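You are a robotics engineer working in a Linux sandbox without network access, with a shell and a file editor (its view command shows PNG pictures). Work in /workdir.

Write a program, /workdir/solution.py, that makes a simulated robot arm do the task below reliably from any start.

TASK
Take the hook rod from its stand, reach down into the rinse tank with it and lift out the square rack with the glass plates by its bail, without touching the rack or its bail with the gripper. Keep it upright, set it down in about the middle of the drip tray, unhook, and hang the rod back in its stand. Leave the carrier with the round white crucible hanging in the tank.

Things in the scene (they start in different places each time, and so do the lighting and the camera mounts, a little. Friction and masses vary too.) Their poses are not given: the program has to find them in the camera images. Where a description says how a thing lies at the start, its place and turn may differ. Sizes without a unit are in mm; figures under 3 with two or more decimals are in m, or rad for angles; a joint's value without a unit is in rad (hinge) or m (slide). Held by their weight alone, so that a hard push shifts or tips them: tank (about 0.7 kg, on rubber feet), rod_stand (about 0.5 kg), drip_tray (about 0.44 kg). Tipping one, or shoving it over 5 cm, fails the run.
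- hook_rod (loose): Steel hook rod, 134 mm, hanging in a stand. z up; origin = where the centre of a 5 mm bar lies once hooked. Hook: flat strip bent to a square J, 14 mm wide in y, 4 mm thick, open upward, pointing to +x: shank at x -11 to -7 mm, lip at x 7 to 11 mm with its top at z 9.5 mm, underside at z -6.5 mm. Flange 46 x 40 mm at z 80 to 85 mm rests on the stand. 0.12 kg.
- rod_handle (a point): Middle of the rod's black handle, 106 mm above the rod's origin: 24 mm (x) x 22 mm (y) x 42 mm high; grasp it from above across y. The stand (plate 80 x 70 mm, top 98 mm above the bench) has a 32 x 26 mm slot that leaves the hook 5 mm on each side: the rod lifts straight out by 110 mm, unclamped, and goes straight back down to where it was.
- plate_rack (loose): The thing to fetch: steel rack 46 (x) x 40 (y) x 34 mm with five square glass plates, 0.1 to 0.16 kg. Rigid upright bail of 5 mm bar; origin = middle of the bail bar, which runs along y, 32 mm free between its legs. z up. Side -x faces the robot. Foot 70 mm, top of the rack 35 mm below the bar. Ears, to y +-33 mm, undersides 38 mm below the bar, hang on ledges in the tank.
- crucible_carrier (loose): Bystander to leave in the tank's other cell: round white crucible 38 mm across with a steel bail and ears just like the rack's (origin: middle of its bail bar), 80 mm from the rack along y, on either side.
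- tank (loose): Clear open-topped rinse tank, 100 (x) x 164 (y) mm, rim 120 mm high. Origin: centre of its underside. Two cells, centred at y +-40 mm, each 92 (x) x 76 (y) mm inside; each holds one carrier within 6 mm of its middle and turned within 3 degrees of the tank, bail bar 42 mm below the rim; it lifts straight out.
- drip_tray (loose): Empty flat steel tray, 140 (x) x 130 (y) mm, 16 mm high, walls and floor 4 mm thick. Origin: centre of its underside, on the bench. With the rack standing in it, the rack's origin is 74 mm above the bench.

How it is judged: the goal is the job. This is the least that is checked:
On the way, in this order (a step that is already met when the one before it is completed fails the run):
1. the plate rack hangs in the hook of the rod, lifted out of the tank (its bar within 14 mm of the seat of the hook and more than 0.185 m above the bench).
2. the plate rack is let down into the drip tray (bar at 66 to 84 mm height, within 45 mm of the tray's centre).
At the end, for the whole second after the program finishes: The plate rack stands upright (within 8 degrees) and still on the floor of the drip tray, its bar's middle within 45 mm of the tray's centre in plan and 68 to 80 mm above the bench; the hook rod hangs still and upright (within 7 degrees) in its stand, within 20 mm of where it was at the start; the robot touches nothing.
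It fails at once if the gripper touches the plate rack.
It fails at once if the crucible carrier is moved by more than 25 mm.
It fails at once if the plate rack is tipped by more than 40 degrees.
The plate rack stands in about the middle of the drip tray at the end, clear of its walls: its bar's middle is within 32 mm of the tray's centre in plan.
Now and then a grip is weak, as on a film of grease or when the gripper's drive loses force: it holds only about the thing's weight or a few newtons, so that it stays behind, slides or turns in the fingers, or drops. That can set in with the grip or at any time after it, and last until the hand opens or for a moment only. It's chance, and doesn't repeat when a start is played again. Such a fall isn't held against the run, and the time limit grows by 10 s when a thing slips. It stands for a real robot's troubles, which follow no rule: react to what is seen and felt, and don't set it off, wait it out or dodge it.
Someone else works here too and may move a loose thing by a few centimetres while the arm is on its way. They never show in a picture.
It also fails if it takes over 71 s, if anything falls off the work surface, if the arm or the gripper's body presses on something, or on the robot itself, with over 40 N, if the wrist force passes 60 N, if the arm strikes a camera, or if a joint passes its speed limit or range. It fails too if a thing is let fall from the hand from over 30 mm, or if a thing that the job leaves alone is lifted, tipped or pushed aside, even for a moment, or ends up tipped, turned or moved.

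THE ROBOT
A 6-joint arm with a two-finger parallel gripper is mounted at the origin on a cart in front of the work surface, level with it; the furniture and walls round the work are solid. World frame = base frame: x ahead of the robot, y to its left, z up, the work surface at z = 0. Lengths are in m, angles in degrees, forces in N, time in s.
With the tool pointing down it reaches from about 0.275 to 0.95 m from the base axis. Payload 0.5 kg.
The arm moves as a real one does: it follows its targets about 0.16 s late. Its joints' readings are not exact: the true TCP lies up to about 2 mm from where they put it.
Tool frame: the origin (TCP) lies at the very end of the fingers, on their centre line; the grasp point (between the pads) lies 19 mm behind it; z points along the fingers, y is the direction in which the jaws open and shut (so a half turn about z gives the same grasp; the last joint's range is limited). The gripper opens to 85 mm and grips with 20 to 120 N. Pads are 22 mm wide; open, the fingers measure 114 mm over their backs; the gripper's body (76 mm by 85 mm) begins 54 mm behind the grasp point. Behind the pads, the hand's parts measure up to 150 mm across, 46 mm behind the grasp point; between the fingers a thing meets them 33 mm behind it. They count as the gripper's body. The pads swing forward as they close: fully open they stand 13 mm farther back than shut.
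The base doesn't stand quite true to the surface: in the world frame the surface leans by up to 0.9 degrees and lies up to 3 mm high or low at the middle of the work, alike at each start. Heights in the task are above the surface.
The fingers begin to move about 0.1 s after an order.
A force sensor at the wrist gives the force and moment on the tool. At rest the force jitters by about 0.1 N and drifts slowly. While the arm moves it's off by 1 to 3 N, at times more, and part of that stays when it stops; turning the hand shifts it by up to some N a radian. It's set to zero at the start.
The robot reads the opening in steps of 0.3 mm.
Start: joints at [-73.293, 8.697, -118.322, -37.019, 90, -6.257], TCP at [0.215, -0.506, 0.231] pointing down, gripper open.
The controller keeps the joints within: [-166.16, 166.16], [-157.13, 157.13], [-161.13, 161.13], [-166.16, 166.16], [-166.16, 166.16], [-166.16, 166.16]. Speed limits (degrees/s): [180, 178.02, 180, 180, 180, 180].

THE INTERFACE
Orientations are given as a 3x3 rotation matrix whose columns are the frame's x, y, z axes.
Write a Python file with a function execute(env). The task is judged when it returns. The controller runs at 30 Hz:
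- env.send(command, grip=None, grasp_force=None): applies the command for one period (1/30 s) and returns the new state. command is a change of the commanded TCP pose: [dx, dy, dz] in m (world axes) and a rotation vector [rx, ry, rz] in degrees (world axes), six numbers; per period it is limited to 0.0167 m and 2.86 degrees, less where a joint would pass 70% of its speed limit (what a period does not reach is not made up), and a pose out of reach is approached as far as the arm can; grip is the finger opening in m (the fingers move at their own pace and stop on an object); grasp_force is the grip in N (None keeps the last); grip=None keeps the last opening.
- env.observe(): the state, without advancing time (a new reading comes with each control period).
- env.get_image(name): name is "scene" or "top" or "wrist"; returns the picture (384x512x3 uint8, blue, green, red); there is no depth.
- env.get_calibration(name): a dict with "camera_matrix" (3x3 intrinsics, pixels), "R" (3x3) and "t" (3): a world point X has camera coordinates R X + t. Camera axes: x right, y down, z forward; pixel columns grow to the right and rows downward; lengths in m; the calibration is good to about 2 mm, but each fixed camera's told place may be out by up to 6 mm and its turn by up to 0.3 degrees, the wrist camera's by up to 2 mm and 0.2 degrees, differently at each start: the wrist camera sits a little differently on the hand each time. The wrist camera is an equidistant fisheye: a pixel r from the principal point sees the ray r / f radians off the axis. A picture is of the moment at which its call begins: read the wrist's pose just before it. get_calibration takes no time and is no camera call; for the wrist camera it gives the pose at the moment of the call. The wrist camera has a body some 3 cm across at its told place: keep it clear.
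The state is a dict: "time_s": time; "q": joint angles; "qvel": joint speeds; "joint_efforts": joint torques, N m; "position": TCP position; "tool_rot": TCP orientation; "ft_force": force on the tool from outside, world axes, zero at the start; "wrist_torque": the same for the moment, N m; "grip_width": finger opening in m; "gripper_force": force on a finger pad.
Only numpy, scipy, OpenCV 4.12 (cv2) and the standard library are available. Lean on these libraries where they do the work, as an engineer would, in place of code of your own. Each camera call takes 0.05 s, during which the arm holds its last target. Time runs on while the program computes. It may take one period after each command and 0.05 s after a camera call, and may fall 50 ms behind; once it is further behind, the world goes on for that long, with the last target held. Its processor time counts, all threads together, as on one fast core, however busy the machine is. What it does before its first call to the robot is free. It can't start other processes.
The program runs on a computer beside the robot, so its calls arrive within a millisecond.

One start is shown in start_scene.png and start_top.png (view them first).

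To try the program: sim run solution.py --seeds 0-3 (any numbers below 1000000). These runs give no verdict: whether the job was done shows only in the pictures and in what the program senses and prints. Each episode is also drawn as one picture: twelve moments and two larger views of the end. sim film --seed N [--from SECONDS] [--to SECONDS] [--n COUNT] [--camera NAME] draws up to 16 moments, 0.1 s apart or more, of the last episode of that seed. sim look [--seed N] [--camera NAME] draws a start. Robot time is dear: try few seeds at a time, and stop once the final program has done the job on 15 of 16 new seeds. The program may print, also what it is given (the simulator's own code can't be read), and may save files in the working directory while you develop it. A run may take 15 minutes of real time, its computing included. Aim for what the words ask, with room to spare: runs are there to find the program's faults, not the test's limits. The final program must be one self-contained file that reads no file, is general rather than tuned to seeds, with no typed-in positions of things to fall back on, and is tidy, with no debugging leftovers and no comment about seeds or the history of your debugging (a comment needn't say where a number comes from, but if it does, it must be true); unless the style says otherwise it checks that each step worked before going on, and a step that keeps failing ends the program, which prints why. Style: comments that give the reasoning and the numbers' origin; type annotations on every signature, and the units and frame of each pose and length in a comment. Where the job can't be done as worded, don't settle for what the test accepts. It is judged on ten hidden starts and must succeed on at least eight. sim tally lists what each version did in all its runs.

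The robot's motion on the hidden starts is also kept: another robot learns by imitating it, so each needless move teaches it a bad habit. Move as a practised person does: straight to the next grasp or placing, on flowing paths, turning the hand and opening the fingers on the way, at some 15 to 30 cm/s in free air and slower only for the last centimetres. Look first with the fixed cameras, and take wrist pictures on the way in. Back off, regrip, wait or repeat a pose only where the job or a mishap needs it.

View /workdir/start_scene.png

View /workdir/start_top.png

```bash
cd /workdir; ls -la; sim --help; sim run --help; sim look --help; sim film --help; nproc; python3 -V
```

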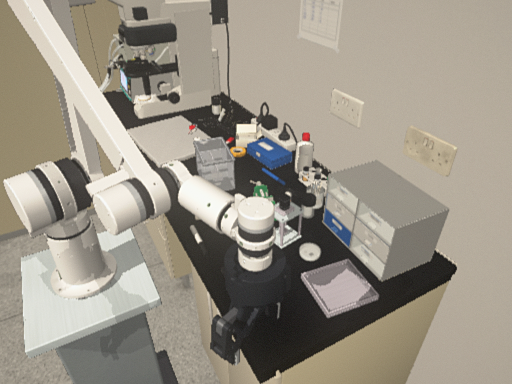

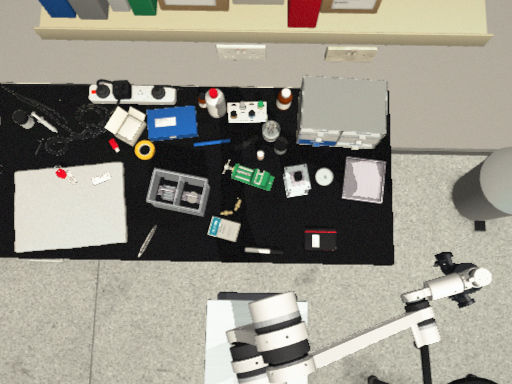

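```text
total 652
drwxr-xr-x  3 agent agent   4096 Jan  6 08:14 .
drwxr-xr-x 23 root  root    4096 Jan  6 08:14 ..
drwxr-xr-x  2 agent agent   4096 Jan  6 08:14 pics
-rw-r--r--  1 agent agent 315263 Jan  1  1970 start_scene.png
-rw-r--r--  1 agent agent 336704 Jan  1  1970 start_top.png
usage: sim [-h] {run,look,film,tally} ...

positional arguments:
  {run,look,film,tally}

options:
  -h, --help            show this help message and exit
usage: sim run [-h] [--seeds SEEDS] [--film] program

positional arguments:
  program

options:
  -h, --help     show this help message and exit
  --seeds SEEDS
  --film
usage: sim look [-h] [--seed SEED] [--camera CAMERA]

options:
  -h, --help       show this help message and exit
  --seed SEED
  --camera CAMERA
usage: sim film [-h] [--seed SEED] [--from START] [--to STOP] [--n N]
                [--camera CAMERA]

options:
  -h, --help       show this help message and exit
  --seed SEED
  --from START
  --to STOP
  --n N
  --camera CAMERA
4
Python 3.13.15
```

```bash
cd /workdir; for s in 0 1 2 3; do sim look --seed $s --camera top; done; sim look --seed 0 --camera wrist; sim look --seed 1 --camera scene; ls pics; sim tally; python3 -c "import cv2,scipy,numpy;print(cv2.__version__,scipy.__version__,numpy.__version__)"; pip list 2>/dev/null
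```

```text
picture: /workdir/pics/look_1.png
picture: /workdir/pics/look_2.png
picture: /workdir/pics/look_3.png
picture: /workdir/pics/look_4.png
picture: /workdir/pics/look_5.png
picture: /workdir/pics/look_6.png
look_1.png
look_2.png
look_3.png
look_4.png
look_5.png
look_6.png
no runs yet
4.12.0 1.16.1 2.3.5
```

```bash
cd /workdir; mkdir -p d; cat > grab.py <<'E'
import numpy as np, cv2, pickle, time, os
def execute(env):
    s=env.observe(); out={'s':s}
    for n in ('top','scene','wrist'):
        out[n]=(env.get_image(n),env.get_calibration(n))
    i=0
    while os.path.exists(f'/workdir/d/g{i}.pkl'): i+=1
    pickle.dump(out,open(f'/workdir/d/g{i}.pkl','wb'))
    np.set_printoptions(precision=4,suppress=True)
    if i<2:
        print(s)
        for n in ('top','scene','wrist'):
            c=out[n][1]; print(n,c, -np.array(c['R']).T@c['t'])
E
sim run grab.py --seeds 0-7; python3 -c "
import cv2,numpy as np
a=[cv2.imread(f'pics/look_{i}.png') for i in range(1,7)]
print([x.shape for x in a])
cv2.imwrite('d/m.png',np.vstack([np.hstack(a[:3]),np.hstack(a[3:])]))"
```

View /workdir/d/m.png

```text
seed 0: ran (1.45 s)
  peaks (forces smoothed over 0.04 s; joint_speed as a share of its limit): {'wrist_N': 0.04, 'joint_speed': 0.0}
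  printed:
    {'time_s': 0.0, 'q': array([ -73.2925,    8.7177, -118.3657,  -36.9759,   90.0006,   -6.2569]), 'qvel': array([ 0.0964, -0.0515, -0.1658, -0.1198, -0.1724,  0.003 ]), 'joint_efforts': array([ -0.1039, -13.0749,   9.6737,  -2.052 ,  -0.0159,   0.0092]), 'position': array([ 0.2145, -0.5059,  0.2306]), 'tool_rot': array([[ 0.3902, -0.9207, -0.0005],
           [-0.9207, -0.3902,  0.0018],
           [-0.0019, -0.0002, -1.    ]]), 'ft_force': array([0., 0., 0.]), 'wrist_torque': array([-0.0001, -0.001 ,  0.0006]), 'gripper_force': 0.0, 'grip_width': 0.085424}
    top {'camera_matrix': array([[510.8325,   0.    , 253.8939],
           [  0.    , 510.8325, 193.2803],
           [  0.    ,   0.    ,   1.    ]]), 'R': array([[ 0.0025, -1.    ,  0.0069],
           [-0.9812, -0.0038, -0.193 ],
           [ 0.193 , -0.0062, -0.9812]]), 't': array([0.0158, 0.4972, 1.5603])} [0.1866 0.0275 1.6268]
    scene {'camera_matrix': array([[375.497 ,   0.    , 247.6177],
           [  0.    , 375.497 , 185.9501],
           [  0.    ,   0.    ,   1.    ]]), 'R': array([[ 0.8836, -0.4681, -0.0123],
           [-0.2834, -0.5136, -0.8099],
           [ 0.3728,  0.7191, -0.5864]]), 't': array([-0.4117,  0.2032,  0.986 ])} [ 0.0537 -0.7974  0.7377]
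    wrist {'camera_matrix': array([[297.3186,   0.    , 259.1319],
           [  0.    , 297.3186, 190.4867],
           [  0.    ,   0.    ,   1.    ]]), 'R': array([[-0.9206, -0.3905, -0.0014],
           [-0.3755,  0.8841,  0.2784],
           [-0.1075,  0.2568, -0.9605]]), 't': array([0.0201, 0.4912, 0.5305])} [ 0.2599 -0.5626  0.3728]
seed 1: ran (1.45 s)
  peaks (forces smoothed over 0.04 s; joint_speed as a share of its limit): {'wrist_N': 0.04, 'joint_speed': 0.0}
  printed:
    {'time_s': 0.0, 'q': array([ -73.2924,    8.7178, -118.3658,  -36.976 ,   90.0006,   -6.2567]), 'qvel': array([-0.0244,  0.0336, -0.1401, -0.0544,  0.1636,  0.1553]), 'joint_efforts': array([ -0.0989, -13.1053,   9.6851,  -2.0486,   0.0097,   0.0215]), 'position': array([ 0.2145, -0.5059,  0.2306]), 'tool_rot': array([[ 0.3902, -0.9207, -0.0005],
           [-0.9207, -0.3902,  0.0018],
           [-0.0019, -0.0002, -1.    ]]), 'ft_force': array([0., 0., 0.]), 'wrist_torque': array([0.0121, 0.008 , 0.0045]), 'gripper_force': 0.0, 'grip_width': 0.085424}
    top {'camera_matrix': array([[510.8325,   0.    , 253.8939],
           [  0.    , 510.8325, 193.2803],
           [  0.    ,   0.    ,   1.    ]]), 'R': array([[-0.0191, -0.9998,  0.0065],
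           [-0.9848,  0.0177, -0.1728],
           [ 0.1727, -0.0097, -0.9849]]), 't': array([0.0098, 0.4637, 1.5659])} [0.1865 0.0167 1.6224]
    scene {'camera_matrix': array([[375.497 ,   0.    , 247.6177],
           [  0.    , 375.497 , 185.9501],
           [  0.    ,   0.    ,   1.    ]]), 'R': array([[ 0.8835, -0.4682,  0.0122],
           [-0.265 , -0.5213, -0.8112],
           [ 0.3862,  0.7135, -0.5847]]), 't': array([-0.4355,  0.2131,  0.9618])} [ 0.0698 -0.779   0.7405]
    wrist {'camera_matrix': array([[297.3186,   0.    , 259.1319],
           [  0.    , 297.3186, 190.4867],
           [  0.    ,   0.    ,   1.    ]]), 'R': array([[-0.9206, -0.3905, -0.0014],
           [-0.3755,  0.8841,  0.2784],
           [-0.1075,  0.2568, -0.9605]]), 't': array([0.0201, 0.4912, 0.5305])} [ 0.2599 -0.5626  0.3728]
seed 2: ran (1.45 s)
  peaks (forces smoothed over 0.04 s; joint_speed as a share of its limit): {'wrist_N': 0.04, 'joint_speed': 0.0}
seed 3: ran (1.45 s)
  peaks (forces smoothed over 0.04 s; joint_speed as a share of its limit): {'wrist_N': 0.04, 'joint_speed': 0.0}
seed 4: ran (1.45 s)
  peaks (forces smoothed over 0.04 s; joint_speed as a share of its limit): {'wrist_N': 0.04, 'joint_speed': 0.0}
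seed 5: ran (1.45 s)
  peaks (forces smoothed over 0.04 s; joint_speed as a share of its limit): {'wrist_N': 0.04, 'joint_speed': 0.0}
seed 6: ran (1.45 s)
  peaks (forces smoothed over 0.04 s; joint_speed as a share of its limit): {'wrist_N': 0.04, 'joint_speed': 0.0}
seed 7: ran (1.45 s)
  peaks (forces smoothed over 0.04 s; joint_speed as a share of its limit): {'wrist_N': 0.04, 'joint_speed': 0.0}
8 run
[(384, 512, 3), (384, 512, 3), (384, 512, 3), (384, 512, 3), (384, 512, 3), (384, 512, 3)]
```

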